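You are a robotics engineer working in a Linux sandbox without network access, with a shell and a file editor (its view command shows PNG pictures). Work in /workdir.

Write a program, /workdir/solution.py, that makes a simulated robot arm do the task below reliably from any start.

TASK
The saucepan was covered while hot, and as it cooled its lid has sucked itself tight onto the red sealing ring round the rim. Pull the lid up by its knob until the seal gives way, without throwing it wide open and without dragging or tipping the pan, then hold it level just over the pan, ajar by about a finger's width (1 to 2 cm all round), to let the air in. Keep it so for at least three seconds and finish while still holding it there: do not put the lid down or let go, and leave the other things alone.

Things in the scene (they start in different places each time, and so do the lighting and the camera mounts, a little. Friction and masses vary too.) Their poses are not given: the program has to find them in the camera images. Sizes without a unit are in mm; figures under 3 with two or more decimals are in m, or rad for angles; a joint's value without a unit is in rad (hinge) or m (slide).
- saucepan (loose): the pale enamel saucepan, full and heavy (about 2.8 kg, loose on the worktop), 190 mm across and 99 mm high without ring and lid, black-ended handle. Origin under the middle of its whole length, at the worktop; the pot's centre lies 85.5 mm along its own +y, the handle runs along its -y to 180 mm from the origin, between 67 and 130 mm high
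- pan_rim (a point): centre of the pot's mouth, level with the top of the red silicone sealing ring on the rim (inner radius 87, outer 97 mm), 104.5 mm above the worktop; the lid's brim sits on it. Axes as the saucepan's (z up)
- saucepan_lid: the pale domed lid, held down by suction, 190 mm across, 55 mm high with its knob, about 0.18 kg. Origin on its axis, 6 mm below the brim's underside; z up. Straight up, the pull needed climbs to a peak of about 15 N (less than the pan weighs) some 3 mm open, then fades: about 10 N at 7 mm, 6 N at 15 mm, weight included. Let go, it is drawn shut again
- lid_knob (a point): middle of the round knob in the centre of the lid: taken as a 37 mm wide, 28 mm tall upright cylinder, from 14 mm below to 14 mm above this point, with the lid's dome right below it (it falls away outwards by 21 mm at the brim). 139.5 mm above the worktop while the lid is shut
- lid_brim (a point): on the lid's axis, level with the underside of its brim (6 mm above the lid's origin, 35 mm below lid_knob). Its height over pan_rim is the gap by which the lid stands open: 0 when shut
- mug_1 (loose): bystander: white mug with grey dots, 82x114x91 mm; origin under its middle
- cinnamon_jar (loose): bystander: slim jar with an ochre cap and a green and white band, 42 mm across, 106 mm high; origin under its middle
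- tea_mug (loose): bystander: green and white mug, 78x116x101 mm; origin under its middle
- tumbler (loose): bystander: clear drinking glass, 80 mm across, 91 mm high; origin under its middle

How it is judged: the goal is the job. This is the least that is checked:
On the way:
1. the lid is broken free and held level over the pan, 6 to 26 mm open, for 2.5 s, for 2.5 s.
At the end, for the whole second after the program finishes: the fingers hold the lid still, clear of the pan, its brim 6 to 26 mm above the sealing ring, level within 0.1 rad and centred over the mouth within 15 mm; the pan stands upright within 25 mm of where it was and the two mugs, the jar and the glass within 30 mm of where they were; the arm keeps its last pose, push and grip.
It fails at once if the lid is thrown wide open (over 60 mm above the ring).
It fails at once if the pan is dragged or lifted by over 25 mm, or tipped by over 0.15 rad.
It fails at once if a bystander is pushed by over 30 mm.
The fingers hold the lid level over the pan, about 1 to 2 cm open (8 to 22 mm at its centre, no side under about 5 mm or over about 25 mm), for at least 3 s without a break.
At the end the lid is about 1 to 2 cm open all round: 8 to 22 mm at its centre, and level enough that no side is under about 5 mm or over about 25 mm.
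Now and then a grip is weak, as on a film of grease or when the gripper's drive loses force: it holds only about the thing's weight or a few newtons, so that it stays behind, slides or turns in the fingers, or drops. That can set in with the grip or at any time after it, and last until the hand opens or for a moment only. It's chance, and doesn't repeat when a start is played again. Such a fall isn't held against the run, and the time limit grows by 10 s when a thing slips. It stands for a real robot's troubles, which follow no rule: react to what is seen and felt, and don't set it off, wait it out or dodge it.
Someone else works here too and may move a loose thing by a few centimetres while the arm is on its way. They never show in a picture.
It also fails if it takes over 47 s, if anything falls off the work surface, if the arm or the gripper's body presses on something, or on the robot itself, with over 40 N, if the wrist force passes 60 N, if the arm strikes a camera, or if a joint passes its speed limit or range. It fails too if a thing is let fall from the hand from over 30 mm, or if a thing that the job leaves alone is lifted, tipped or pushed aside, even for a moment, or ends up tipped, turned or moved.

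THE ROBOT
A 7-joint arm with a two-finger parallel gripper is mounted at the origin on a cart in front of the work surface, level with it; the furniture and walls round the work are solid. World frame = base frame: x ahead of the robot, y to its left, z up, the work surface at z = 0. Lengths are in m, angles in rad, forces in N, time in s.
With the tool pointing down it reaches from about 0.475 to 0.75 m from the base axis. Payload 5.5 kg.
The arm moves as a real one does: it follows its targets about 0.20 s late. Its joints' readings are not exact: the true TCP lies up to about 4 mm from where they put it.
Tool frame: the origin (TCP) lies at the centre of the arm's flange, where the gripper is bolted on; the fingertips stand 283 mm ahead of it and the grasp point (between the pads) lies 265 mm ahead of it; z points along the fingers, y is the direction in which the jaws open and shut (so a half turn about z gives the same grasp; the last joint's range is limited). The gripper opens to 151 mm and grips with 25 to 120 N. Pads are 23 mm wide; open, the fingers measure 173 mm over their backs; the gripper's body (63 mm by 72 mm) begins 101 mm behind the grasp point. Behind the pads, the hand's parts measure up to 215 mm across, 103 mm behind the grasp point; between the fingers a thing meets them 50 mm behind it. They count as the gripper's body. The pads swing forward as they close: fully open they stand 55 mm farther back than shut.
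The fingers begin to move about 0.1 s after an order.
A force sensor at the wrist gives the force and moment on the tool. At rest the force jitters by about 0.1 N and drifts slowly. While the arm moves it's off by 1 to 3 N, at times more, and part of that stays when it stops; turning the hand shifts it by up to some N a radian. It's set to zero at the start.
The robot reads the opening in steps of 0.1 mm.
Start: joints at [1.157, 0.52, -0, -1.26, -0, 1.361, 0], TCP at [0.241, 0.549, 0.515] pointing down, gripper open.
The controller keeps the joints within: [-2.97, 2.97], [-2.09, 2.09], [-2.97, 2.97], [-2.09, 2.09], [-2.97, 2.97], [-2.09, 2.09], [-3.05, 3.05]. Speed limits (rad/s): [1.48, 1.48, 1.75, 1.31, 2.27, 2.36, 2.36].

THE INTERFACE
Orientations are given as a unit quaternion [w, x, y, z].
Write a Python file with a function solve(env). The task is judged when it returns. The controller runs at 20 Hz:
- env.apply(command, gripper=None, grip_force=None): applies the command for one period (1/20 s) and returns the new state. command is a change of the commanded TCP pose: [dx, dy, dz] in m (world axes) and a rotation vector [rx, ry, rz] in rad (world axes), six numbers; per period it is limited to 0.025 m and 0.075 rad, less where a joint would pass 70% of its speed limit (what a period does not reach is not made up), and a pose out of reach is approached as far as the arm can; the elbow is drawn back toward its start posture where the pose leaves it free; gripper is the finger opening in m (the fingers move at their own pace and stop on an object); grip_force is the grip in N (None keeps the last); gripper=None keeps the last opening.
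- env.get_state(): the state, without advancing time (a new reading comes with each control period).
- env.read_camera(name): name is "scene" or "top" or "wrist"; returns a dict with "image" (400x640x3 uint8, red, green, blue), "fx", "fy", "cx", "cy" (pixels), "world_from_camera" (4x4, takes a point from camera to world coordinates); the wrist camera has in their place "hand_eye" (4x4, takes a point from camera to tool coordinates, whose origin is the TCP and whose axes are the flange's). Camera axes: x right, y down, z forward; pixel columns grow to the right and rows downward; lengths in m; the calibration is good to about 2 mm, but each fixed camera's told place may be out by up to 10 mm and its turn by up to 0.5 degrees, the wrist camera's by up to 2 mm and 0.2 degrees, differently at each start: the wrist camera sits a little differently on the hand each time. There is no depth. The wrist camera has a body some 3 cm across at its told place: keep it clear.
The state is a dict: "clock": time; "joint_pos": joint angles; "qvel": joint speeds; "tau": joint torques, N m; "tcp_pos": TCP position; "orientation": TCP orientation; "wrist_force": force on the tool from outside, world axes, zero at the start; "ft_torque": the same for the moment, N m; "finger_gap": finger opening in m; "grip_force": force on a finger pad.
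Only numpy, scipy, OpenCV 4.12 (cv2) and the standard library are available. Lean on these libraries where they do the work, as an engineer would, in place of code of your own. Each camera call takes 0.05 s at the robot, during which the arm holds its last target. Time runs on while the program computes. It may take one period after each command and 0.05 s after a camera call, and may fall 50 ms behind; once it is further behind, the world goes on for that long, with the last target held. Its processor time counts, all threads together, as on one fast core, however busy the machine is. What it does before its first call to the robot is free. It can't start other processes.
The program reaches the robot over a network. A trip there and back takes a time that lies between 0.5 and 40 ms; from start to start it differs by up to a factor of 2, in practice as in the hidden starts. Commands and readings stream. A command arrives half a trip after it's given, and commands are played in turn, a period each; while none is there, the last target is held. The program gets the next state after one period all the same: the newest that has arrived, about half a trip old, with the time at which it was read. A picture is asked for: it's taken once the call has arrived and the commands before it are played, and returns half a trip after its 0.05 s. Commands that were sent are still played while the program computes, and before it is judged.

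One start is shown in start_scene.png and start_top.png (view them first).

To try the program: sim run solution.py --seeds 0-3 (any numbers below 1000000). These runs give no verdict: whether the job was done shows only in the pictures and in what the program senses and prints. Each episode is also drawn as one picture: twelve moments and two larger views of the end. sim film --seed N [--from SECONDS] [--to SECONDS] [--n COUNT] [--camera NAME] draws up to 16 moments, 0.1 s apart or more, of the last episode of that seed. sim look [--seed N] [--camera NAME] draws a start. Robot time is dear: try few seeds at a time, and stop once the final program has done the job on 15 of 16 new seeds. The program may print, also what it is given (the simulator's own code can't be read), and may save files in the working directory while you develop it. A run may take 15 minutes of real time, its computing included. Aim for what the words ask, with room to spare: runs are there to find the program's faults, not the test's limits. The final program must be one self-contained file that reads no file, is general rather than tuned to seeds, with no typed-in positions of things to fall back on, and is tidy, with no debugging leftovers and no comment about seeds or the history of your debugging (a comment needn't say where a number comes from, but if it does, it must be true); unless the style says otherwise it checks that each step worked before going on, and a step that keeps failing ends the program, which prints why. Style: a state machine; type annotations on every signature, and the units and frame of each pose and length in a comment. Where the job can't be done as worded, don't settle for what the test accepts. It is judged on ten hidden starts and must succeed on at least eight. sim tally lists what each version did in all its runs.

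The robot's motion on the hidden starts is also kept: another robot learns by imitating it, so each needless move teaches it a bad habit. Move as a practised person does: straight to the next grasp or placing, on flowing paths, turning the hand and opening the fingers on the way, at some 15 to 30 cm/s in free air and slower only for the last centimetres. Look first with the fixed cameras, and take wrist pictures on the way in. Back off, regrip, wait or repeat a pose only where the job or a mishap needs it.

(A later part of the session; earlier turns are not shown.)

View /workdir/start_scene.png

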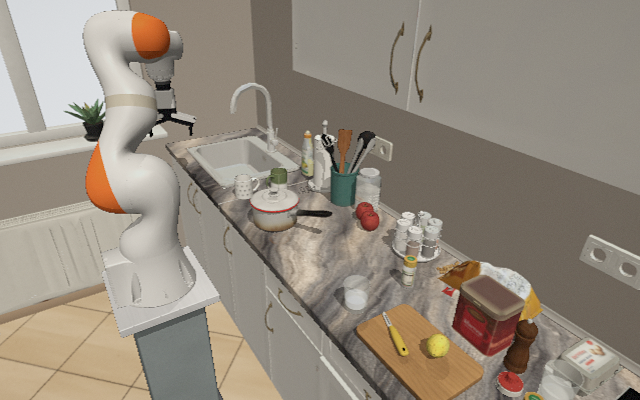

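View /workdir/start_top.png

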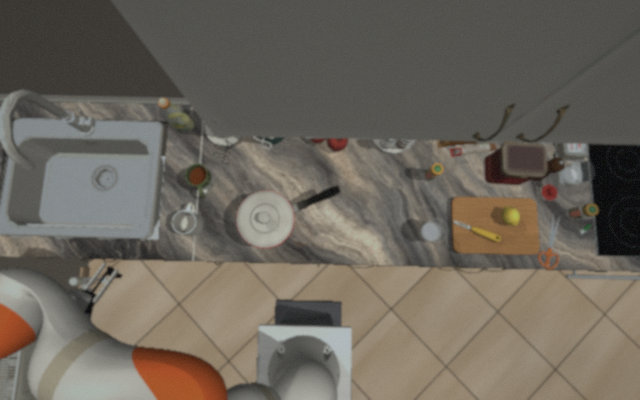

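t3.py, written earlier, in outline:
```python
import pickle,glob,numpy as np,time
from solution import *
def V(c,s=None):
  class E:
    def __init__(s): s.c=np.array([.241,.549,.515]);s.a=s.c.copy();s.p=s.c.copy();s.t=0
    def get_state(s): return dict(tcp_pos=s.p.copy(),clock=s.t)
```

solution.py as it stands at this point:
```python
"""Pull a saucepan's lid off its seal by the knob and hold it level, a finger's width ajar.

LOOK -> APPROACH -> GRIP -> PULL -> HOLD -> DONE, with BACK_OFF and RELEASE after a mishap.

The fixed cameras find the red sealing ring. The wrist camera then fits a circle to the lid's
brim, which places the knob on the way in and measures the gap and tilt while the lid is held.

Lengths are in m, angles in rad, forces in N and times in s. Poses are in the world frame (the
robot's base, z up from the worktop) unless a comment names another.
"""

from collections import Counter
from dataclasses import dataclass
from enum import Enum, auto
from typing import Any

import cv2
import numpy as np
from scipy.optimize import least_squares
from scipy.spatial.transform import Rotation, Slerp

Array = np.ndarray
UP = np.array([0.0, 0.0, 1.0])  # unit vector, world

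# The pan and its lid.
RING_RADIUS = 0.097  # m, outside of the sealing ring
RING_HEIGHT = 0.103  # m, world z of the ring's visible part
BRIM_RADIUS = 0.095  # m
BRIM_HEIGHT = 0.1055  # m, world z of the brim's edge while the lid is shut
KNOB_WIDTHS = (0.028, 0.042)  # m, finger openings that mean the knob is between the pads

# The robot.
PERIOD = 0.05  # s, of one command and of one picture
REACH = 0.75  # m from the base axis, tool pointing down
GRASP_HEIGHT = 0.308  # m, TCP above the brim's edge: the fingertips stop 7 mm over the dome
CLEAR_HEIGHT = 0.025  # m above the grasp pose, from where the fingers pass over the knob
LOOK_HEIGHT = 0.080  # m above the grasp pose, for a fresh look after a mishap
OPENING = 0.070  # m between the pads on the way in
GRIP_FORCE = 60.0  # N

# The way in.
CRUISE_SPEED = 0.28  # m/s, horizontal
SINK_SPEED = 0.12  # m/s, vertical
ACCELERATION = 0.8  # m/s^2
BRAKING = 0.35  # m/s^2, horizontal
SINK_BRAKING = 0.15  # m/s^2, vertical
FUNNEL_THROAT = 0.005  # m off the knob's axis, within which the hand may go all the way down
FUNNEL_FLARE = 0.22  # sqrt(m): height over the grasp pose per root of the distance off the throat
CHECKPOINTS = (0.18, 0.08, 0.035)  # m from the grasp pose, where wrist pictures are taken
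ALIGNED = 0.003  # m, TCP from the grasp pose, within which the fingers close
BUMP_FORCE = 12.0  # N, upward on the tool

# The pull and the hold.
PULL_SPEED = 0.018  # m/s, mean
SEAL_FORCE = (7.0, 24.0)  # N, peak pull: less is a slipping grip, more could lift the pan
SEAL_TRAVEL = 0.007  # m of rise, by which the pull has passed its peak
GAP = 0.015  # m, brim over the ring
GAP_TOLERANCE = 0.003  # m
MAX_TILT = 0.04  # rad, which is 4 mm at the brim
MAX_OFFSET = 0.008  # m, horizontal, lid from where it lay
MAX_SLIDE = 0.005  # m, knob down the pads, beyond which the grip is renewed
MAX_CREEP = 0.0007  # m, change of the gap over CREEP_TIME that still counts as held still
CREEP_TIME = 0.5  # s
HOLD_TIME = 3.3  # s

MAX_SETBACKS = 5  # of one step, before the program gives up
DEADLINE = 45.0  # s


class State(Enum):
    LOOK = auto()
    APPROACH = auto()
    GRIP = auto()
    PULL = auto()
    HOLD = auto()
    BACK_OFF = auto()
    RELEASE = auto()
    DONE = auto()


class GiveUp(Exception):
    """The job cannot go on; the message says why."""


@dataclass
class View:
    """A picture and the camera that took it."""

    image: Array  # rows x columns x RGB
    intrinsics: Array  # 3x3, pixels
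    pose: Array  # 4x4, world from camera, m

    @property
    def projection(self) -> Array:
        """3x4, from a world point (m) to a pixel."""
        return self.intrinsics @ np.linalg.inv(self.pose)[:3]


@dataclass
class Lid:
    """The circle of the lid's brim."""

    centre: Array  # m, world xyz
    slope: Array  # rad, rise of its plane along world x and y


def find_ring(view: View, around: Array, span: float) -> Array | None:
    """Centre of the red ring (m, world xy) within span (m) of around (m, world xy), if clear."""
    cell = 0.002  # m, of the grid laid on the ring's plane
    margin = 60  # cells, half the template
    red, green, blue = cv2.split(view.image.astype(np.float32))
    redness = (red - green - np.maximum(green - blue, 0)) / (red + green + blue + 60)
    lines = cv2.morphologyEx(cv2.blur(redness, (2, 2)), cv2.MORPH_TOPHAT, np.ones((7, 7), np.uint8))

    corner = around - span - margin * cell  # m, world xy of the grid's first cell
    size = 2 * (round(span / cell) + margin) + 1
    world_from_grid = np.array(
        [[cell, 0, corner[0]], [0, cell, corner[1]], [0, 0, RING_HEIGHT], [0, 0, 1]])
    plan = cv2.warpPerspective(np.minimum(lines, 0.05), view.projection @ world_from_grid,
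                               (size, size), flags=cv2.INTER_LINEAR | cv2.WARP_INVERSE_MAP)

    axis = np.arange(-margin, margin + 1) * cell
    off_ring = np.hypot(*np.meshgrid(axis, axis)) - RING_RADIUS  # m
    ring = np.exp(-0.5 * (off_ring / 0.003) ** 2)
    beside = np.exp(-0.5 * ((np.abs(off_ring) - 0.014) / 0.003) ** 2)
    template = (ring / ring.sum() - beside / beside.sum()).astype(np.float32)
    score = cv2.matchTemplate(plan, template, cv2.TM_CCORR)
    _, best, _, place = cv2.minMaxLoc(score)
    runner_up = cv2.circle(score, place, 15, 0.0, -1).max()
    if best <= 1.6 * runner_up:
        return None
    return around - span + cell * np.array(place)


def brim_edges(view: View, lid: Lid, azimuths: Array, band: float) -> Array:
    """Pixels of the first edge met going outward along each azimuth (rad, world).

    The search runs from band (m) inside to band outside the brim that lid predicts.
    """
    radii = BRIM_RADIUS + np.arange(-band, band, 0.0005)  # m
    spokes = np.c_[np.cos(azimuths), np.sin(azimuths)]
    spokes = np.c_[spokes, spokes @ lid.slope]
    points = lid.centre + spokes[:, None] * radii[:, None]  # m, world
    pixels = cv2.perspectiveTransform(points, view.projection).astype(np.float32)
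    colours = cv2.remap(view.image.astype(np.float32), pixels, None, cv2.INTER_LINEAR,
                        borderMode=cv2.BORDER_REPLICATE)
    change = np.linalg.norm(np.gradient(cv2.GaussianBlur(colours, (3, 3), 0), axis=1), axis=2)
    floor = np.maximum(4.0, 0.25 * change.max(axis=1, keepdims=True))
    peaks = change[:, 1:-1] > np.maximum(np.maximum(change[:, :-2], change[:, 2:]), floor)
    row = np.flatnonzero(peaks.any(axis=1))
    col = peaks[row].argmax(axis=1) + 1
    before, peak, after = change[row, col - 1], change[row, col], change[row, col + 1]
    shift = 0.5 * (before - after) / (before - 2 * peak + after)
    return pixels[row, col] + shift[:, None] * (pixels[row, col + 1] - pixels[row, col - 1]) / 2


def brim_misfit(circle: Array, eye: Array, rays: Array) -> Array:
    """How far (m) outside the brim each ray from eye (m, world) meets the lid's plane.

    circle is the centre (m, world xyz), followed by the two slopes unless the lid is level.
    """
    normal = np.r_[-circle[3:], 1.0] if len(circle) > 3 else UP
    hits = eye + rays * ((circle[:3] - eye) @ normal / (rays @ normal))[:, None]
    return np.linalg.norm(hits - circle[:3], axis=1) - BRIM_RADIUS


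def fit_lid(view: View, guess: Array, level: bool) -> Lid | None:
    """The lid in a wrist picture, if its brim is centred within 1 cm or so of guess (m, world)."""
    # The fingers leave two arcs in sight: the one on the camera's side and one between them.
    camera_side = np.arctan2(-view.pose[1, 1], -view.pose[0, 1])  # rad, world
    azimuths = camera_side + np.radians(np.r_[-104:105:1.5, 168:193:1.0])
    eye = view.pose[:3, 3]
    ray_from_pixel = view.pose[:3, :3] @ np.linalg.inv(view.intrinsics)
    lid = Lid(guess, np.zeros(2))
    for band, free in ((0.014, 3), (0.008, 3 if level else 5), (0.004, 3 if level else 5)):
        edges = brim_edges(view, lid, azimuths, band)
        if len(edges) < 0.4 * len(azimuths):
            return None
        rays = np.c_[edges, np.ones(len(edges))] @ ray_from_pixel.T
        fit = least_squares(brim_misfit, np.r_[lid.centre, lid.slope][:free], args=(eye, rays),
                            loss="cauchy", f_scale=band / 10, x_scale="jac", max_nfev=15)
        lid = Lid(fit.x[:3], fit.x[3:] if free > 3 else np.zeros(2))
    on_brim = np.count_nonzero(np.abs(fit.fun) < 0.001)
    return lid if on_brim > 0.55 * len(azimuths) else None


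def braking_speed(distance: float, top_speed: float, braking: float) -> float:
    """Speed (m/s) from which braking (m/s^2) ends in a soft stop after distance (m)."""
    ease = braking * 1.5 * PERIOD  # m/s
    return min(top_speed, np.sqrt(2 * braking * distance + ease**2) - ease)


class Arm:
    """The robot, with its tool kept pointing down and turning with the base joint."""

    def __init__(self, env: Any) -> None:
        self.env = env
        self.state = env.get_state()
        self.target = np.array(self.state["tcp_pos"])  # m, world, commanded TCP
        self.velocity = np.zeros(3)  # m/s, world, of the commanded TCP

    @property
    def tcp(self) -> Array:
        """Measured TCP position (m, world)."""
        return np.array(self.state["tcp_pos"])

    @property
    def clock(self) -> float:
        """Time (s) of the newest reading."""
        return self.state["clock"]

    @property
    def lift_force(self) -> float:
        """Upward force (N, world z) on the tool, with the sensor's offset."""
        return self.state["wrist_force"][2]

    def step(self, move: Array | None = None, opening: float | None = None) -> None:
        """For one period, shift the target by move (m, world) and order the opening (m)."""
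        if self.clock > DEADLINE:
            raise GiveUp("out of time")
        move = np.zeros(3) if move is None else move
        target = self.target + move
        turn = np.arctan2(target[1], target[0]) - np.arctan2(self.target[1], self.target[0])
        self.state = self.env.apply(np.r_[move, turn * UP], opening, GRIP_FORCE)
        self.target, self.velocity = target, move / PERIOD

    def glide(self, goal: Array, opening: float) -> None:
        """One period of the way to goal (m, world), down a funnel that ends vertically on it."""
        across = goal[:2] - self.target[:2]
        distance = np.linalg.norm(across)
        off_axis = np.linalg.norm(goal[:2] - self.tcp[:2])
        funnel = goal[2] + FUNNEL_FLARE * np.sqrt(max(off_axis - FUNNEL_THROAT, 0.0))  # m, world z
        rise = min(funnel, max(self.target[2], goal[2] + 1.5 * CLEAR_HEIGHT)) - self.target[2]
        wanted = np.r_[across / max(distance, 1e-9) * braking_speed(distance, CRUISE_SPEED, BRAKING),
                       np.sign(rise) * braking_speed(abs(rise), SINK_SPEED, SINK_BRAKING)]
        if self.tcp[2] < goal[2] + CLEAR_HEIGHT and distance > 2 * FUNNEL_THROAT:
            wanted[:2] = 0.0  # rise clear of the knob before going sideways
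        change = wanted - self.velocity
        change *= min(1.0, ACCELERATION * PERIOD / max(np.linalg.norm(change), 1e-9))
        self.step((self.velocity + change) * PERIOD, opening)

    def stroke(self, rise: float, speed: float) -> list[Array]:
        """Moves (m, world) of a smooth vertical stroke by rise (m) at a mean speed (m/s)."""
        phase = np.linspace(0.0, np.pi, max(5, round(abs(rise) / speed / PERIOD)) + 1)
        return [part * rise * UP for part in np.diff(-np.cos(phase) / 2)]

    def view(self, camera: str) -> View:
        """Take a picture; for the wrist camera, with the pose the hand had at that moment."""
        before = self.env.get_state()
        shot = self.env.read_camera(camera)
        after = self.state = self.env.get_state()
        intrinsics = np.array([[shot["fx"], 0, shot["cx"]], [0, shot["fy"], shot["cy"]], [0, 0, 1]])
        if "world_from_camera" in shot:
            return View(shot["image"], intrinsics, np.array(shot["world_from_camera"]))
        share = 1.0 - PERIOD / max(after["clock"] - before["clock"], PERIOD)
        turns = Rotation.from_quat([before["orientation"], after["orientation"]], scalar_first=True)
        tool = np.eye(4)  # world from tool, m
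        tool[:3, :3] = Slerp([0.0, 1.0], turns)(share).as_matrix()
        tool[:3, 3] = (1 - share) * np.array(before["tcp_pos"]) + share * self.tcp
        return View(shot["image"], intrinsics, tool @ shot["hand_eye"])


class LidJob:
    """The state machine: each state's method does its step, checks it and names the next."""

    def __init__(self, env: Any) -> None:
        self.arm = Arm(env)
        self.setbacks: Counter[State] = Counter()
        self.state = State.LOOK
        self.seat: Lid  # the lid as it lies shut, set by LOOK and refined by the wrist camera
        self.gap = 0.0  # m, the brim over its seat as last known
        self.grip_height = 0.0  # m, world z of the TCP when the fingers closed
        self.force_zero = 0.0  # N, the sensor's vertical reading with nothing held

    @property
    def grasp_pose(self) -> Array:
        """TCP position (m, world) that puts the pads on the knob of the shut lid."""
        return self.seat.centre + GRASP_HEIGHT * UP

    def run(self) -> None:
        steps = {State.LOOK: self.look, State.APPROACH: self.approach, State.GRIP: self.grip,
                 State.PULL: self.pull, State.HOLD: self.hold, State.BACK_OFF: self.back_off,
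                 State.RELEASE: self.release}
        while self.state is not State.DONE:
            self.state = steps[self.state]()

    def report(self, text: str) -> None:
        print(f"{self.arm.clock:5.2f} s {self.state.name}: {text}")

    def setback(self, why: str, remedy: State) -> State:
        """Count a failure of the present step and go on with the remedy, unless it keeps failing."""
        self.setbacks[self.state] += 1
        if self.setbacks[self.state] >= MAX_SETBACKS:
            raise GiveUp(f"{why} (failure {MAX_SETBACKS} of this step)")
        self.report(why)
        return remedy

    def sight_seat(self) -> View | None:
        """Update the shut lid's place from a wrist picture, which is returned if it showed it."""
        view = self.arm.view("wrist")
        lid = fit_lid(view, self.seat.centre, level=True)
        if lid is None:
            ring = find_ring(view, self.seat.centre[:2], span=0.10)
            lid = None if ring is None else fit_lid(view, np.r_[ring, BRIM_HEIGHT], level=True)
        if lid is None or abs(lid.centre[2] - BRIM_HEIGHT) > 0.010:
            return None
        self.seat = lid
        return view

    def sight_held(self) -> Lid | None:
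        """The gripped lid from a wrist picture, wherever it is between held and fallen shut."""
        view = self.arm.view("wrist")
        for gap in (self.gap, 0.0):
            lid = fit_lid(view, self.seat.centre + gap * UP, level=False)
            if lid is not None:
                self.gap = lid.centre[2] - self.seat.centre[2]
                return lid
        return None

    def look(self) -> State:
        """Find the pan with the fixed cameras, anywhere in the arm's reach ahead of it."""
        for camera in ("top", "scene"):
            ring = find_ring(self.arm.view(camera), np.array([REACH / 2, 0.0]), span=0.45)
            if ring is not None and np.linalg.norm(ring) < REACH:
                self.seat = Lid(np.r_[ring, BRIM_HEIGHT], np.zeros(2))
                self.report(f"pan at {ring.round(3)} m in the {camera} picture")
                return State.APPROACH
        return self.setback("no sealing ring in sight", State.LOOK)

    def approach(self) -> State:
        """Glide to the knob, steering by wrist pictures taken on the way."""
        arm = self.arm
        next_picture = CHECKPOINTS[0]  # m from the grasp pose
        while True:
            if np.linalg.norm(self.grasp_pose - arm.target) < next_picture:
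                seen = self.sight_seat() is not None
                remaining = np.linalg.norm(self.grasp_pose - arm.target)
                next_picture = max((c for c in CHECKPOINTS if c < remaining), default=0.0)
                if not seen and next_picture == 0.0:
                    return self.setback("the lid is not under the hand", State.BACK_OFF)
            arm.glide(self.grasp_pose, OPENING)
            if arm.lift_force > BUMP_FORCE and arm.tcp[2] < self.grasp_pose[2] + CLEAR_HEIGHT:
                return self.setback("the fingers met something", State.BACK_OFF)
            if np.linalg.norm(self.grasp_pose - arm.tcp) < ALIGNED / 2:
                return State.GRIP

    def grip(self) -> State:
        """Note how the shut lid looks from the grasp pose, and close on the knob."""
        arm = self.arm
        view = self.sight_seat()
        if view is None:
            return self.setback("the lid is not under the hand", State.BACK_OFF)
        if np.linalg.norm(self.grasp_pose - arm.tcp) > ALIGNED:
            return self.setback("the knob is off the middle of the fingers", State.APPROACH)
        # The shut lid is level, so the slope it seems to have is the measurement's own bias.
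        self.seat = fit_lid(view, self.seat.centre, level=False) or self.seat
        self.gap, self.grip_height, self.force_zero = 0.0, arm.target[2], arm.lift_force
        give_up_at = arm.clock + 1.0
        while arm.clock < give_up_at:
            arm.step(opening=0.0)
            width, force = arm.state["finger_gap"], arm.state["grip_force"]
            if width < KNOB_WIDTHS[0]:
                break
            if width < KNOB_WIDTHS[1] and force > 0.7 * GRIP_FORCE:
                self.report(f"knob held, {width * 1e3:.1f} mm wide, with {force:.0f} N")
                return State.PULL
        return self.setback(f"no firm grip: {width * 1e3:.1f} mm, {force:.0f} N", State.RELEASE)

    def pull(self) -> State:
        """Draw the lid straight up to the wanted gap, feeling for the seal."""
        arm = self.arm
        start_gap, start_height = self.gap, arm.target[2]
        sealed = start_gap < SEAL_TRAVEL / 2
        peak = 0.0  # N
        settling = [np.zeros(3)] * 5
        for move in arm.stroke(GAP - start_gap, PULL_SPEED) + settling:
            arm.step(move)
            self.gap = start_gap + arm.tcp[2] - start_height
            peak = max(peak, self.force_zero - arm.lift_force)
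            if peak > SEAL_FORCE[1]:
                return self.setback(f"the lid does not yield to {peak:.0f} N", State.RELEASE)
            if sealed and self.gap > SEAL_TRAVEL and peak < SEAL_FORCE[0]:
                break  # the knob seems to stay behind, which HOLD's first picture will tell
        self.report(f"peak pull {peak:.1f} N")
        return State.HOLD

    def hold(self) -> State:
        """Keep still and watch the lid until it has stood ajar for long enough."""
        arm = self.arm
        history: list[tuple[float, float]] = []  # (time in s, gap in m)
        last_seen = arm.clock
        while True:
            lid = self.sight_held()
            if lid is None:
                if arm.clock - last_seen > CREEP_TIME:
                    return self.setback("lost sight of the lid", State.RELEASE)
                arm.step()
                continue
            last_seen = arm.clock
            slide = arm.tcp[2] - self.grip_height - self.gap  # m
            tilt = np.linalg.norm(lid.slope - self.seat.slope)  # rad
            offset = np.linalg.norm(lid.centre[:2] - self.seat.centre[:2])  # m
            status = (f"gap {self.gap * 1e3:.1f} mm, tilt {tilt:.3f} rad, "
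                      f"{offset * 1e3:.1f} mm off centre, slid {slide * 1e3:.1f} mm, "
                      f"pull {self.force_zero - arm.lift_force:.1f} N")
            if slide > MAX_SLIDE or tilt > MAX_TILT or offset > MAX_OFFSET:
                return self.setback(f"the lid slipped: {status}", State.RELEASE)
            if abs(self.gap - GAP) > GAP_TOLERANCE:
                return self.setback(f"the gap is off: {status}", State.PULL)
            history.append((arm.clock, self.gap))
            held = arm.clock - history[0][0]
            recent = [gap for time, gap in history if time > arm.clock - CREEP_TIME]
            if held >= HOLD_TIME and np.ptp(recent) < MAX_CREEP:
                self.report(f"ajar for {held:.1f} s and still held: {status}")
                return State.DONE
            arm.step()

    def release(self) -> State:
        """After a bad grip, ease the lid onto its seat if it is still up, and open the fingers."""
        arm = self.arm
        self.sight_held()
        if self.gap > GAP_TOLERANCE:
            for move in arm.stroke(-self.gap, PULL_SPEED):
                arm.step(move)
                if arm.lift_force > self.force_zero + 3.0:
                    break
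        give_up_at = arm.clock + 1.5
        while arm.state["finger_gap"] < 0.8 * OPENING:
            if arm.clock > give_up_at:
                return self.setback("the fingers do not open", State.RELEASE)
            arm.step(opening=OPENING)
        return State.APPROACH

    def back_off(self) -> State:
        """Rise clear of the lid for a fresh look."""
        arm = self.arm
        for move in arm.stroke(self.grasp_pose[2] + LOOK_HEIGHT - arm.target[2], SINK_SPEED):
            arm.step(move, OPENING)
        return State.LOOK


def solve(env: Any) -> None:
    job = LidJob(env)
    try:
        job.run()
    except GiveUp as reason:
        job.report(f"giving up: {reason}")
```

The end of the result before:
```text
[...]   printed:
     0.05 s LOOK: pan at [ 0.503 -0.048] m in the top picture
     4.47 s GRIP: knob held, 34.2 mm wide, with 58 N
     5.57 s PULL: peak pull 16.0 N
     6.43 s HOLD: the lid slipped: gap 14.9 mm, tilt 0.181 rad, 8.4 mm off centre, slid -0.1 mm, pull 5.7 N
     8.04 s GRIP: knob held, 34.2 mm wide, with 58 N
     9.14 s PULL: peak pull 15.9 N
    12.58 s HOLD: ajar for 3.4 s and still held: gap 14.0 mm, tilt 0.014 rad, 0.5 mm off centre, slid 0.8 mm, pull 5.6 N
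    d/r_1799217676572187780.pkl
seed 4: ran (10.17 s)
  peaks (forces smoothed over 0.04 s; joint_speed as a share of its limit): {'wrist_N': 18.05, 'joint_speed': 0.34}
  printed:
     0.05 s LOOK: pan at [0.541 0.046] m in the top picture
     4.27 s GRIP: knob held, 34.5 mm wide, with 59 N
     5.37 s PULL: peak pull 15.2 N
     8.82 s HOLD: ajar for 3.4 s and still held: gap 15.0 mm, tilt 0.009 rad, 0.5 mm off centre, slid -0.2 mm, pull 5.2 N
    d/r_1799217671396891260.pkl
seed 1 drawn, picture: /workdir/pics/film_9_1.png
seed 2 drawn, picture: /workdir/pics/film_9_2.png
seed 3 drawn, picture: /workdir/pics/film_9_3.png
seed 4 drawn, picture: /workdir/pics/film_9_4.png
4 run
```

```bash
cd /workdir; cat > v4.py <<'E'
import pickle,sys,cv2,numpy as np
np.set_printoptions(precision=1,suppress=True,linewidth=200)
S,P=pickle.load(open(sys.argv[1],'rb'));t0,t1=map(float,sys.argv[2:4])
pp=None
for c,g,s in S:
    v=0 if pp is None else np.linalg.norm(s['tcp_pos']-pp['tcp_pos'])/max(s['clock']-pp['clock'],1e-3);pp=s
    if t0<=s['clock']<=t1: print(round(s['clock'],2),s['tcp_pos']*1e3,round(v,3),s['wrist_force'],(s['ft_torque']*10),g,round(s['finger_gap']*1e3,1),round(s['grip_force'],1))
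W=[]
for n,a,c,b in P:
    if n=='wrist' and t0<=a['clock']<=t1:
        im=c['image'][30:340,150:490,::-1].copy();cv2.putText(im,f"{a['clock']:.2f}",(5,20),0,.6,(0,255,255));W.append(im)
W=W[:15];W+=[W[0]*0]*(-len(W)%5)
cv2.imwrite('m.png',np.vstack([np.hstack(W[i:i+5]) for i in range(0,len(W),5)]))
E
python3 v4.py d/r_1799217676572187780.pkl 1.8 9.3; sim film --seed 3 --from 5.4 --to 8.4 --n 12 --camera scene
```

View /workdir/m.png

```text
1.8 [400.6 188.6 515.2] 0.28 [ 0.3 -0.8 -0.2] [-0.  0. -0.] 0.07 70.0 0.0
1.85 [406.2 175.8 515.2] 0.279 [-0.1 -1.6  0. ] [-0.   0.1 -0.1] 0.07 70.0 0.0
1.9 [411.8 163.  515.2] 0.279 [ 0.3 -1.  -1.5] [-0.  0.  0.] 0.07 70.0 0.0
1.95 [417.4 150.2 515.2] 0.279 [ 0.7 -1.9 -0.1] [ 0.1  0.  -0.1] 0.07 70.0 0.0
2.0 [423.  137.4 515.2] 0.279 [-0.3  0.1  0.5] [-0.  0. -0.] 0.07 70.0 0.0
2.11 [434.4 111.  515.1] 0.266 [ 0.4 -2.7  0.3] [-2.5 -1.  -0.1] 0.07 70.0 0.0
2.16 [438.4 101.6 514.8] 0.204 [-0.7 -0.2  0.3] [ 0.2  0.2 -0. ] 0.07 70.0 0.0
2.21 [442.5  92.2 514.1] 0.206 [-0.5  0.4  0.3] [ 0.7  0.6 -0. ] 0.07 70.0 0.0
2.26 [447.1  82.1 512.9] 0.224 [ 0.8  0.3 -0.1] [0.5 0.3 0. ] 0.07 70.0 0.0
2.31 [452.1  71.5 511.2] 0.237 [ 1.  -0.4 -0.1] [ 0.2  0.2 -0. ] 0.07 70.0 0.0
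2.36 [457.   60.7 509.3] 0.24 [ 0.4  0.2 -0.3] [-0.1 -0.  -0.1] 0.07 70.0 0.0
2.41 [461.9  50.1 507.1] 0.238 [-0.  -1.3  1.5] [-0.3 -0.1 -0.1] 0.07 70.0 0.0
2.46 [466.6  39.8 504.7] 0.23 [-0.4 -0.9  1.1] [-0.3 -0.1 -0.1] 0.07 70.0 0.0
2.51 [471.1  30.1 502.2] 0.22 [-0.3 -1.3 -0.1] [-0.4 -0.1 -0.1] 0.07 70.0 0.0
2.56 [475.2  20.9 499.5] 0.208 [-0.2 -0.9  0.2] [-0.5 -0.3 -0.1] 0.07 70.0 0.0
2.61 [479.1  12.4 496.7] 0.195 [ 0.5 -1.  -0.9] [-0.5 -0.2  0. ] 0.07 70.0 0.0
2.71 [485.7  -2.2 490.9] 0.171 [ 1.1 -2.3 -1.3] [-1.4 -0.6 -0.1] 0.07 70.0 0.0
2.76 [488.1  -7.5 488.4] 0.126 [ 0.5 -0.7  0.5] [-0.3 -0.  -0.1] 0.07 70.0 0.0
2.81 [490.2 -12.2 485.7] 0.117 [ 0.2 -0.8  0.1] [-0.3 -0.  -0. ] 0.07 70.0 0.0
2.86 [492.3 -16.6 482.7] 0.115 [ 0.4 -1.   0.1] [-0.3 -0.1 -0. ] 0.07 70.0 0.0
2.91 [494.2 -20.7 479.3] 0.112 [-0.2 -0.8 -0.8] [-0.2 -0.1 -0. ] 0.07 70.0 0.0
2.96 [496.  -24.3 475.7] 0.108 [ 0.5 -1.1 -0.4] [-0.3 -0.1 -0. ] 0.07 70.0 0.0
3.01 [497.5 -27.5 472. ] 0.102 [-0.1 -1.1 -0.2] [-0.4 -0.1 -0. ] 0.07 70.0 0.0
3.06 [498.8 -30.2 468.3] 0.096 [-0.1 -1.4 -0.1] [-0.3 -0.1 -0.1] 0.07 70.0 0.0
3.11 [499.8 -32.3 464.4] 0.09 [-0.6 -0.6 -0.5] [-0.3 -0.1 -0.1] 0.07 70.0 0.0
3.16 [500.6 -34.  460.5] 0.087 [-0.2 -0.7 -0.4] [-0.4 -0.1 -0.1] 0.07 70.0 0.0
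3.26 [501.6 -36.1 452.9] 0.08 [ 0.4 -0.8 -1.1] [-0.2 -0.  -0.1] 0.07 70.0 0.0
3.31 [501.9 -36.7 449.8] 0.064 [ 0.2 -1.1  0.1] [-0.1 -0.  -0.1] 0.07 70.0 0.0
3.36 [502.1 -37.1 446.6] 0.064 [ 0.1 -1.2 -0.2] [-0.  -0.  -0.1] 0.07 70.0 0.0
3.41 [502.1 -37.3 443.2] 0.068 [-0.  -0.6  0. ] [ 0.  -0.1 -0. ] 0.07 70.0 0.0
3.46 [502.2 -37.4 439.8] 0.069 [-0.2 -0.5 -0.3] [ 0.   0.  -0.1] 0.07 70.0 0.0
3.51 [502.2 -37.5 436.4] 0.068 [-0.1 -0.4  0.1] [-0.  0. -0.] 0.07 70.0 0.0
3.56 [502.2 -37.5 433.1] 0.065 [-0.3 -0.2 -0.2] [0.1 0.1 0. ] 0.07 70.0 0.0
3.61 [502.2 -37.5 430.1] 0.06 [-0.1 -0.4 -0.3] [ 0.1  0.  -0. ] 0.07 70.0 0.0
3.66 [502.2 -37.5 427.3] 0.056 [ 0.  -0.7 -0.3] [0.  0.1 0. ] 0.07 70.0 0.0
3.71 [502.2 -37.6 424.8] 0.05 [ 0.1 -0.3 -0.4] [ 0.1  0.1 -0. ] 0.07 70.0 0.0
3.76 [502.2 -37.6 422.6] 0.044 [ 0.1 -0.3 -0.3] [0.1 0.  0. ] 0.07 70.0 0.0
3.81 [502.2 -37.6 420.7] 0.038 [ 0.4 -0.1 -0.4] [ 0.1  0.  -0.1] 0.07 70.0 0.0
3.86 [502.2 -37.6 419.1] 0.032 [-0.2 -0.2 -0.7] [ 0.1  0.1 -0.1] 0.07 70.0 0.0
3.91 [502.2 -37.6 417.7] 0.027 [ 0.1 -0.2 -0.4] [ 0.1  0.1 -0.1] 0.07 70.0 0.0
3.96 [502.2 -37.6 416.7] 0.021 [ 0.1 -0.5 -0.3] [0.  0.1 0. ] 0.07 70.0 0.0
4.01 [502.1 -37.6 415.9] 0.016 [ 0.2 -0.6 -0.2] [0. 0. 0.] 0.07 70.0 0.0
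4.06 [502.1 -37.6 415.3] 0.012 [ 0.1 -0.7 -0.2] [-0.   0.  -0.1] 0.07 70.0 0.0
4.17 [502.1 -37.6 414.5] 0.007 [ 0.  -0.5 -0.2] [ 0.   0.1 -0. ] 0.0 70.0 0.0
4.22 [502.1 -37.6 414.4] 0.003 [ 0.2 -0.4 -0.1] [ 0.   0.1 -0. ] 0.0 70.0 0.0
4.27 [502.1 -37.6 414.3] 0.002 [ 0.2 -0.4 -0.3] [ 0.1  0.1 -0.1] 0.0 63.7 0.0
4.32 [502.1 -37.6 414.2] 0.001 [ 0.  -0.5 -0.3] [ 0.1  0.  -0. ] 0.0 55.7 0.0
4.37 [502.1 -37.6 414.2] 0.001 [-0.1 -0.5 -0.2] [ 0.   0.  -0.1] 0.0 47.7 0.0
4.42 [502.1 -37.6 414.1] 0.0 [-0.1 -0.5 -0.2] [ 0.1  0.1 -0. ] 0.0 39.7 0.0
4.47 [502.2 -37.6 414.5] 0.008 [-5.9 -0.3 27.1] [ 0.6 18.9 -0.1] 0.0 34.2 58.2
4.52 [502.2 -37.6 414.6] 0.002 [-4.9 -0.6 20.1] [-0.8 14.7 -0. ] None 34.2 59.0
4.57 [502.2 -37.6 414.6] 0.0 [-4.7 -0.6 19.6] [-0.9 14.1 -0. ] None 34.2 59.0
4.62 [502.2 -37.6 414.7] 0.001 [-4.1 -0.7 16.5] [-0.8 12.4 -0.1] None 34.1 59.1
4.67 [502.1 -37.6 414.7] 0.001 [-3.  -0.6 10. ] [-0.8  8.9 -0.1] None 34.1 59.8
4.72 [502.1 -37.6 414.8] 0.002 [-0.4 -0.7 -2. ] [-1.3  1.  -0. ] None 33.9 61.1
4.77 [502.1 -37.6 415.1] 0.005 [-0.3 -0.4 -5.6] [ 0.1  0.  -0.1] None 33.8 61.5
4.82 [502.1 -37.6 415.6] 0.011 [-0.2 -0.2 -9. ] [0.1 0.2 0. ] None 33.8 61.9
4.87 [502.  -37.5 416.4] 0.014 [ -0.1  -0.1 -12.9] [0.1 0.1 0. ] None 33.8 62.3
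4.92 [502.  -37.5 417.2] 0.018 [ -0.2  -0.3 -15.9] [ 0.3  0.3 -0. ] None 33.7 62.7
4.97 [502.  -37.5 418.3] 0.021 [ -0.2  -0.5 -16.1] [ 0.1  0.3 -0. ] None 33.7 62.7
5.02 [502.  -37.5 419.5] 0.024 [  0.1  -0.5 -14.4] [ 0.2  0.4 -0. ] None 33.7 62.7
5.07 [502.  -37.5 420.8] 0.026 [  0.5  -0.8 -11.8] [ 0.1  0.2 -0.1] None 33.7 62.8
5.12 [502.  -37.5 422.2] 0.027 [  0.4  -0.7 -10. ] [ 0.1  0.1 -0. ] None 33.7 63.0
5.17 [502.  -37.5 423.5] 0.026 [ 0.2 -0.5 -8.8] [-0.   0.1 -0. ] None 33.7 63.2
5.22 [502.1 -37.6 424.7] 0.024 [-0.1 -0.7 -7.7] [0.1 0.2 0. ] None 33.7 63.3
5.27 [502.1 -37.6 425.8] 0.022 [ 0.2 -0.5 -7.3] [ 0.   0.2 -0.1] None 33.7 63.3
5.32 [502.1 -37.6 426.7] 0.019 [ 0.2 -0.7 -6.3] [ 0.1  0.2 -0. ] None 33.7 63.4
5.37 [502.1 -37.6 427.4] 0.015 [ 0.2 -0.5 -6. ] [ 0.1  0.1 -0. ] None 33.7 63.4
5.42 [502.1 -37.6 428. ] 0.011 [ 0.  -0.5 -5.9] [-0.   0.2  0. ] None 33.7 63.5
5.47 [502.1 -37.6 428.3] 0.007 [ 0.  -0.5 -5.9] [ 0.1  0.1 -0.1] None 33.7 63.5
5.52 [502.1 -37.6 428.6] 0.005 [ 0.1 -0.4 -5.9] [-0.  0.  0.] None 33.7 63.5
5.57 [502.1 -37.6 428.7] 0.003 [ 0.1 -0.5 -5.8] [ 0.1  0.2 -0. ] None 33.7 63.5
5.67 [502.1 -37.6 428.8] 0.001 [ 0.1 -0.6 -5.8] [ 0.1  0.1 -0.1] None 33.7 63.5
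5.77 [502.1 -37.6 428.9] 0.0 [ 0.1 -0.5 -5.8] [ 0.   0.1 -0.1] None 33.7 63.5
5.88 [502.1 -37.6 428.9] 0.0 [ 0.2 -0.5 -5.9] [ 0.1  0.1 -0.1] None 33.7 63.5
5.97 [502.1 -37.6 428.9] 0.0 [ 0.3 -0.5 -5.9] [ 0.1  0.2 -0.1] None 33.7 63.5
6.08 [502.1 -37.6 428.9] 0.0 [ 0.2 -0.6 -5.8] [ 0.   0.1 -0. ] None 33.7 63.5
6.17 [502.1 -37.6 428.9] 0.0 [ 0.2 -0.5 -5.8] [ 0.1  0.1 -0.1] None 33.7 63.5
6.28 [502.1 -37.6 428.9] 0.0 [ 0.2 -0.5 -5.9] [ 0.   0.1 -0. ] None 33.7 63.5
6.38 [502.1 -37.6 428.9] 0.0 [ 0.2 -0.5 -5.8] [ 0.1  0.1 -0. ] None 33.7 63.5
6.54 [502.1 -37.6 428.9] 0.0 [ 0.1 -0.5 -5.8] [ 0.1  0.2 -0.1] None 33.7 63.5
6.59 [502.1 -37.6 428.9] 0.0 [ 0.2 -0.5 -5.7] [ 0.1  0.1 -0.1] None 33.7 63.5
6.64 [502.1 -37.6 428.8] 0.001 [ 0.1 -0.4 -5.7] [ 0.   0.1 -0.1] None 33.7 63.5
6.69 [502.1 -37.6 428.7] 0.003 [ 0.1 -0.3 -5.7] [0.2 0.2 0. ] None 33.7 63.5
6.74 [502.1 -37.6 428.3] 0.007 [ 0.2 -0.4 -5.7] [ 0.1  0.2 -0. ] None 33.7 63.5
6.79 [502.1 -37.6 427.8] 0.01 [ 0.1 -0.4 -6. ] [ 0.   0.2 -0. ] None 33.7 63.5
6.84 [502.1 -37.6 427.1] 0.014 [-0.1 -0.4 -6.4] [ 0.   0.2 -0.1] None 33.7 63.5
6.89 [502.1 -37.6 426.2] 0.018 [ 0.1 -0.6 -6.7] [ 0.   0.2 -0.1] None 33.7 63.5
6.94 [502.1 -37.6 425.2] 0.021 [-0.1 -0.4 -7. ] [0.1 0.2 0. ] None 33.7 63.5
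6.99 [502.1 -37.6 424. ] 0.024 [ 0.4 -0.6 -7.9] [ 0.   0.1 -0. ] None 33.7 63.5
7.04 [502.1 -37.6 422.7] 0.025 [ 0.1 -1.  -8.8] [-0.   0.2 -0. ] None 33.7 63.5
7.09 [502.  -37.6 421.4] 0.026 [  0.4  -0.6 -10.2] [ 0.1  0.2 -0.1] None 33.7 63.4
7.14 [502.  -37.6 420.1] 0.026 [  0.3  -0.5 -12.8] [-0.   0.2 -0.1] None 33.7 63.1
7.19 [502.  -37.5 418.9] 0.025 [  0.   -0.6 -14.6] [0.1 0.2 0. ] None 33.7 62.9
7.24 [502.  -37.5 417.7] 0.023 [  0.3  -0.5 -15.9] [ 0.1  0.2 -0. ] None 33.7 62.8
7.29 [502.  -37.5 416.8] 0.019 [ -0.2  -0.7 -14.6] [ 0.1  0.3 -0. ] None 33.7 62.8
7.34 [502.  -37.5 416.1] 0.014 [ -0.1  -0.7 -11.4] [ 0.1  0.2 -0. ] 0.07 33.7 62.9
7.39 [502.  -37.6 415.6] 0.009 [-0.2 -0.6 -8.9] [ 0.1  0.2 -0. ] 0.07 33.7 63.2
7.44 [502.  -37.6 415.3] 0.006 [-0.1 -0.5  0.4] [ 0.1 -0.  -0. ] 0.07 40.1 0.0
7.49 [502.1 -37.6 415.3] 0.002 [-0.  -0.7 -0.2] [ 0.1  0.1 -0. ] 0.07 48.1 0.0
7.54 [502.1 -37.6 415.2] 0.002 [-0.  -0.6 -0.2] [ 0.   0.1 -0.1] 0.07 56.1 0.0
7.64 [502.1 -37.6 415.1] 0.001 [-0.1 -0.6 -0.3] [ 0.1  0.1 -0. ] 0.07 69.7 0.0
7.74 [502.1 -37.6 414.9] 0.002 [-0.  -0.7 -0.3] [ 0.1  0.1 -0.1] 0.0 70.0 0.0
7.79 [502.  -37.6 414.9] 0.002 [-0.1 -0.7 -0.4] [ 0.1  0.1 -0. ] 0.0 70.0 0.0
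7.84 [502.  -37.6 414.8] 0.001 [-0.1 -0.6 -0.5] [0.  0.1 0. ] 0.0 63.7 0.0
7.89 [502.  -37.6 414.8] 0.001 [-0.1 -0.6 -0.5] [ 0.1  0.  -0.1] 0.0 55.7 0.0
7.94 [502.  -37.6 414.7] 0.001 [-0.1 -0.7 -0.4] [-0.   0.2 -0. ] 0.0 47.7 0.0
7.99 [502.  -37.6 414.7] 0.0 [ 0.  -0.6 -0.5] [ 0.  0. -0.] 0.0 39.7 0.0
8.04 [502.  -37.6 415.1] 0.008 [-6.  0. 27.] [ 2.7 19.2 -0.1] 0.0 34.2 58.3
8.09 [502.  -37.6 415.2] 0.002 [-4.5  0.  19.8] [ 2.2 14.1 -0.1] None 34.1 59.0
8.14 [502.  -37.6 415.2] 0.0 [-4.4  0.  19.1] [ 2.2 13.6  0. ] None 34.1 59.0
8.19 [502.  -37.6 415.3] 0.001 [-4.  -0.1 16.1] [ 2.2 12.4 -0.1] None 34.1 59.1
8.24 [502.  -37.6 415.3] 0.001 [-2.7 -0.1  9.4] [ 2.   8.4 -0.1] None 33.9 59.8
8.29 [501.9 -37.5 415.4] 0.003 [-0.1 -0.2 -2.2] [1.4 0.4 0. ] None 33.8 61.2
8.34 [501.9 -37.6 415.7] 0.005 [-0.  -0.8 -5.6] [-0.1  0.1 -0.1] None 33.8 61.5
8.39 [501.9 -37.5 416.2] 0.011 [-0.1 -1.  -8.8] [ 0.   0.2 -0. ] None 33.8 61.9
8.44 [501.8 -37.5 417. ] 0.014 [  0.1  -0.6 -12.9] [ 0.   0.2 -0. ] None 33.7 62.4
8.49 [501.8 -37.5 417.8] 0.018 [ -0.1  -0.7 -15.8] [ 0.1  0.4 -0. ] None 33.7 62.6
8.54 [501.8 -37.5 418.9] 0.021 [  0.   -0.6 -16.2] [ 0.1  0.4 -0.1] None 33.7 62.7
8.59 [501.8 -37.5 420.1] 0.024 [  0.1  -0.4 -14.2] [ 0.1  0.3 -0. ] None 33.7 62.7
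8.64 [501.8 -37.5 421.4] 0.026 [ -0.1  -0.3 -12. ] [ 0.1  0.2 -0. ] None 33.7 62.8
8.69 [501.8 -37.5 422.8] 0.027 [ 0.  -0.3 -9.9] [ 0.1  0.2 -0. ] None 33.7 63.0
8.74 [501.8 -37.6 424.1] 0.026 [-0.1 -0.3 -8.7] [ 0.1  0.2 -0. ] None 33.7 63.2
8.79 [501.9 -37.6 425.3] 0.024 [-0.1 -0.4 -7.6] [ 0.1  0.2 -0.1] None 33.7 63.3
8.84 [501.9 -37.6 426.4] 0.022 [-0.2 -0.4 -7.1] [ 0.1  0.2 -0.1] None 33.7 63.3
8.89 [501.9 -37.6 427.3] 0.019 [ 0.1 -0.6 -6.7] [ 0.1  0.1 -0. ] None 33.7 63.4
8.94 [501.9 -37.6 428. ] 0.015 [ 0.2 -0.5 -6.3] [ 0.1  0.1 -0.1] None 33.7 63.4
8.99 [501.9 -37.6 428.6] 0.011 [ 0.3 -0.6 -6. ] [ 0.1  0.1 -0. ] None 33.7 63.4
9.04 [501.9 -37.6 428.9] 0.007 [ 0.1 -0.3 -6. ] [ 0.   0.1 -0.1] None 33.7 63.5
9.09 [501.9 -37.6 429.2] 0.005 [ 0.  -0.5 -5.9] [ 0.1  0.1 -0.1] None 33.7 63.5
9.14 [501.9 -37.6 429.3] 0.003 [ 0.  -0.6 -6. ] [ 0.1  0.1 -0.1] None 33.7 63.5
9.25 [501.9 -37.6 429.4] 0.001 [-0.1 -0.5 -5.9] [ 0.1  0.2 -0. ] None 33.7 63.5
picture: /workdir/pics/part_0_3.png
```

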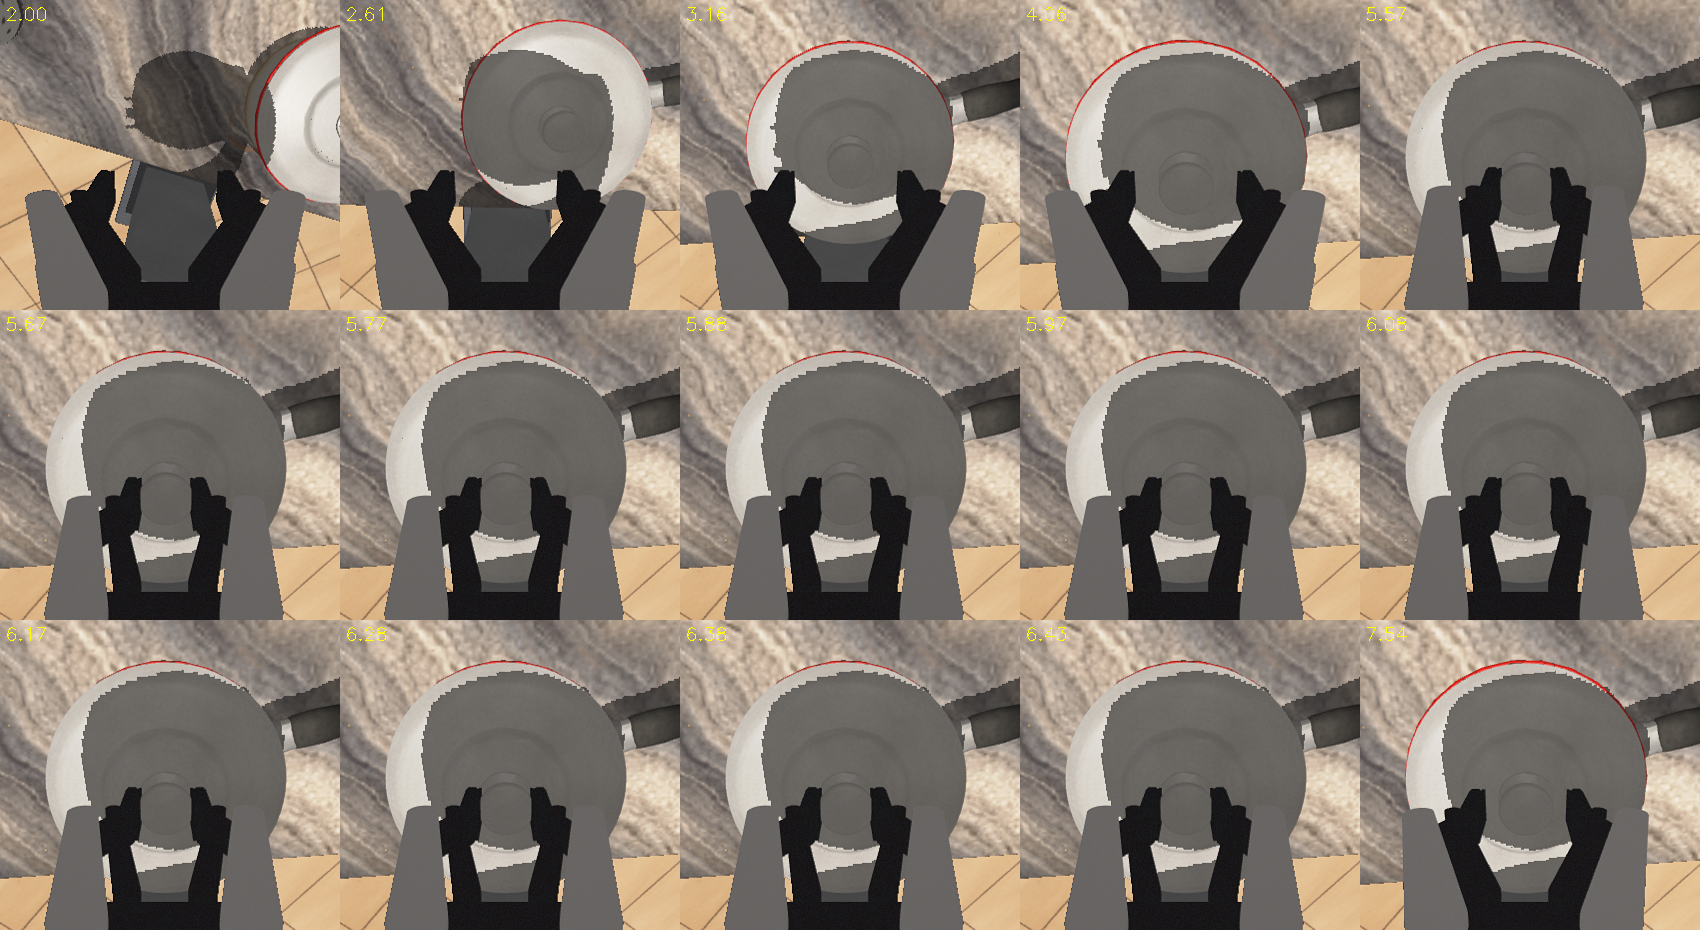

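```bash
cd /workdir; cp solution.py old1.py; cat > ed.py <<'E'
s=open('solution.py').read()
a=s.index('def brim_edges');b=s.index('def brim_misfit')
s=s[:a]+'''def radial_edges(view: View, centre: Array, spokes: Array) -> tuple[Array, Array]:
    """The edges that may be the brim of a level lid near centre (m, world).

    Returns for each edge the index of the spoke (unit vector, world) that it was found on, and
    its distance (m) from centre along that spoke.
    """
    pitch = 0.0005  # m
    radii = BRIM_RADIUS + np.arange(-SEARCH_BAND, SEARCH_BAND, pitch)  # m
    pixels = cv2.perspectiveTransform(centre + spokes[:, None] * radii[:, None], view.projection)
    colours = cv2.remap(view.image.astype(np.float32), pixels.astype(np.float32), None,
                        cv2.INTER_LINEAR, borderMode=cv2.BORDER_REPLICATE)
    gradient = np.gradient(cv2.GaussianBlur(colours, (3, 3), 0), axis=1)
    change = np.linalg.norm(gradient, axis=2)
    leaves_red = gradient[..., 1] - gradient[..., 0] > 0.4 * change  # the ring's outer edge
    peaks = (change > 4.0) & (change == cv2.dilate(change, np.ones((1, 3), np.uint8))) & ~leaves_red
    peaks[:, [0, -1]] = False
    # The lid is plain, so only a shadow's edges can come before the brim.
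    spoke, sample = np.nonzero(peaks & (peaks.cumsum(axis=1) <= 3))
    before, peak, after = (change[spoke, sample + k] for k in (-1, 0, 1))
    shift = 0.5 * (after - before) / (2 * peak - before - after + 1e-6)
    return spoke, radii[sample] + shift * pitch


def consensus_misfit(directions: Array, radii: Array) -> Array:
    """Distance (m) of each edge from the circle that most of them lie on, found by voting.

    The edges lie at radii (m) along directions (unit vectors, world xy) from a common point.
    """
    steps = np.arange(-SEARCH_BAND, SEARCH_BAND, 0.001)  # m
    centres = np.stack(np.meshgrid(steps, steps), axis=-1).reshape(-1, 2)  # m, from that point
    implied = radii - centres @ directions.T  # m, the radius each edge implies for each centre
    sizes = BRIM_RADIUS + np.arange(-0.009, 0.007, 0.0005)  # m; a lower lid looks smaller
    trial = np.repeat(np.arange(len(centres)), len(radii))
    samples = np.stack([trial, implied.ravel()], axis=-1).astype(np.float32)[None]
    votes = cv2.calcHist([samples], [0, 1], None, [len(centres), len(sizes) - 1],
                         [0, len(centres), sizes[0], sizes[-1]])
    size, centre = cv2.minMaxLoc(cv2.GaussianBlur(votes, (5, 1), 0))[3]
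    return implied[centre] - sizes[size:size + 2].mean()


'''+s[b:]
a=s.index('def fit_lid');b=s.index('def braking_speed')
s=s[:a]+'''def fit_lid(view: View, guess: Array, level: bool) -> Lid | None:
    """The lid in a wrist picture, if its brim is centred within 1 cm or so of guess (m, world)."""
    # The fingers leave two arcs in sight: the one on the camera's side and one between them.
    camera_side = np.arctan2(-view.pose[1, 1], -view.pose[0, 1])  # rad, world
    azimuths = camera_side + np.radians(np.r_[-104:105:1.5, 168:193:1.0])
    spokes = np.c_[np.cos(azimuths), np.sin(azimuths), np.zeros_like(azimuths)]
    spoke, radii = radial_edges(view, guess, spokes)
    if len(spoke) < MIN_BRIM_SHARE * len(spokes):
        return None
    eye = view.pose[:3, 3]
    rays = guess + spokes[spoke] * radii[:, None] - eye
    misfit = consensus_misfit(spokes[spoke, :2], radii)
    circle = guess if level else np.r_[guess, 0.0, 0.0]
    for gate in (0.003, 0.002, 0.001):  # m
        nearest = np.array(minimum_position(np.abs(misfit), spoke, np.unique(spoke))).ravel()
        chosen = nearest[np.abs(misfit[nearest]) < gate]
        if len(chosen) < MIN_BRIM_SHARE * len(spokes):
            return None
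        circle = least_squares(brim_misfit, circle, args=(eye, rays[chosen]), loss="soft_l1",
                               f_scale=gate / 5, x_scale="jac", max_nfev=15).x
        misfit = brim_misfit(circle, eye, rays)
    if np.count_nonzero(np.abs(misfit[chosen]) < 0.0006) < MIN_BRIM_SHARE * len(spokes):
        return None
    return Lid(circle[:3], np.zeros(2) if level else circle[3:])


'''+s[b:]
s=s.replace('from scipy.optimize','from scipy.ndimage import minimum_position\nfrom scipy.optimize')
s=s.replace('''# The robot.
''','''# The fit to the brim.
SEARCH_BAND = 0.014  # m, to either side of where the brim is expected
MIN_BRIM_SHARE = 0.6  # of the arcs searched, on which the brim must be found

# The robot.
''')
open('solution.py','w').write(s)
E
python3 ed.py; cat > t4.py <<'E'
import pickle,glob,numpy as np,time,sys,cv2
import solution as N, old1 as O
from t3 import V
np.set_printoptions(precision=1,suppress=True,linewidth=200)
rng=np.random.default_rng(0)
for f in sorted(glob.glob('d/r_*.pkl')):
    S,P=pickle.load(open(f,'rb'));print(f)
    W=[(a,c,b) for n,a,c,b in P if n=='wrist']
    end=W[-1][0]['tcp_pos'];g=np.r_[end[:2],.1055]
    for a,c,b in W[:7]+W[-2:]:
        held=a['finger_gap']<.05;t=time.process_time()
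        l=N.fit_lid(V(c,a),g+[0,0,.015*held],not held);t=time.process_time()-t
        print('  ',round(a['clock'],2),held,l and ((l.centre-g)*1e3,l.slope*1e3),round(t,3))
    # synthetic shadows and wrong guesses on the last picture
    a,c,b=W[-1];ref=N.fit_lid(V(c,a),g+[0,0,.015],False)
    for M in (O,N):
        E=[];rng=np.random.default_rng(0)
        for i in range(100):
            m=np.ones((400,640),np.float32);r=rng.uniform(100,135)
            cv2.ellipse(m,(int(317+rng.normal()*10),int(188+rng.normal()*10)),(int(r),int(r*rng.uniform(.9,1.1))),rng.uniform(0,180),0,360,.55,-1)
            v=V(c,a);v.image=(v.image*m[...,None]).astype(np.uint8)
            l=M.fit_lid(v,ref.centre+[*rng.uniform(-3,3,2)*1e-3,rng.uniform(-.002,.015)*(i%2)],False)
            E.append([np.nan]*2 if l is None else [abs(l.centre[2]-ref.centre[2])*1e3,np.linalg.norm(l.slope-ref.slope)*1e3])
        E=np.array(E);print(M.__name__,'none',np.isnan(E[:,0]).sum(),np.nanpercentile(E,[50,90,100],axis=0).T.ravel())
E
python3 t4.py
```

```text
d/r_1799217668293762903.pkl
   2.0 False (array([0.5, 1.2, 0.3]), array([0., 0.])) 0.019
   2.56 False (array([ 0.3, -0.9, -1. ]), array([0., 0.])) 0.037
   3.16 False (array([-0. ,  0.2, -0.8]), array([0., 0.])) 0.025
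   4.07 False (array([-0. ,  0.3, -0.3]), array([0., 0.])) 0.032
   5.57 True (array([-0.3, -0.9, 13.3]), array([-3.8, 10.5])) 0.037
   5.67 True (array([-0.3, -0.9, 13.4]), array([-3.9, 11. ])) 0.034
   5.78 True (array([-0.3, -0.9, 13.5]), array([-3.8, 11.2])) 0.03
   8.78 True (array([-0.3, -0.9, 13.4]), array([-4.5, 11.7])) 0.032
   8.88 True (array([-0.3, -0.9, 13.4]), array([-4.5, 11.9])) 0.025
old1 none 0 [  0.4  13.2  28.4  22.  160.7 401.6]
solution none 0 [ 0.   0.2 19.   1.7  5.4 17.1]
d/r_1799217671396891260.pkl
   1.8 False (array([ 0.9,  1.8, -3.2]), array([0., 0.])) 0.039
   2.41 False (array([ 0.2, -0.2, -2.7]), array([0., 0.])) 0.026
   2.96 False (array([ 0. ,  0. , -2.1]), array([0., 0.])) 0.031
   3.86 False (array([ 0.1, -0.1, -1.7]), array([0., 0.])) 0.039
   5.37 True (array([-0.1, -0.1, 12. ]), array([-3.5,  4.5])) 0.041
   5.47 True (array([-0.1, -0.1, 12.1]), array([-3.3,  4.7])) 0.045
   5.57 True (array([-0.1, -0.1, 12.1]), array([-3.7,  4.4])) 0.042
   8.66 True (array([-0. , -0.2, 12.1]), array([-4.7,  6.7])) 0.046
   8.76 True (array([-0. , -0.2, 12.1]), array([-4.4,  6. ])) 0.041
old1 none 1 [  2.9  13.8  26.9  62.4 190.6 305.5]
solution none 0 [ 0.   0.5  7.7  1.9  9.  40.9]
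d/r_1799217676572187780.pkl
   2.0 False (array([ 1. , -0.3,  0.1]), array([0., 0.])) 0.047
   2.61 False (array([ 0.5, -0.1, -0.3]), array([0., 0.])) 0.042
   3.16 False (array([ 0.4, -0.1,  0.7]), array([0., 0.])) 0.037
   4.06 False (array([ 0.4, -0.2,  0.9]), array([0., 0.])) 0.034
   5.57 True (array([ 0.3, -0.3, 14.1]), array([-8.1, 15.8])) 0.041
   5.67 True (array([ 0.3, -0.3, 14.2]), array([-8.1, 15.8])) 0.034
   5.77 True (array([ 0.3, -0.4, 14.3]), array([-8. , 16.4])) 0.051
   12.43 True (array([-0.1, -0.4, 14.2]), array([-11. ,  16.9])) 0.036
   12.53 True (array([-0.1, -0.4, 14.2]), array([-11.1,  17. ])) 0.049
old1 none 1 [  1.5  14.   29.1  79.5 173.9 501.8]
solution none 0 [ 0.   0.2  1.4  1.5  6.6 31.5]
d/r_1799217684868209743.pkl
   1.3 False (array([ 1. , -0. , -0.4]), array([0., 0.])) 0.024
   1.41 False (array([ 1.3, -2.1, -0.3]), array([0., 0.])) 0.023
   2.01 False (array([ 0.6, -1.6, -0.6]), array([0., 0.])) 0.023
   2.57 False (array([ 0.4, -1.3, -0.1]), array([0., 0.])) 0.023
   3.47 False (array([ 0.5, -1.4,  0.3]), array([0., 0.])) 0.023
   4.47 True (array([ 0.4, -0.3, -0.3]), array([-16.1,  13. ])) 0.027
   4.53 True (array([ 0.4, -0.3, -0.3]), array([-16.6,  12.1])) 0.015
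   10.18 True (array([-0.3,  1.2, 13.8]), array([-12.6,   5.4])) 0.014
   10.28 True (array([-0.3,  1.2, 13.8]), array([-12.6,   5.4])) 0.014
old1 none 0 [  0.4  11.5  27.1  24.4 160.9 251.2]
solution none 0 [ 0.   0.2  2.   1.3  5.4 25.2]
```

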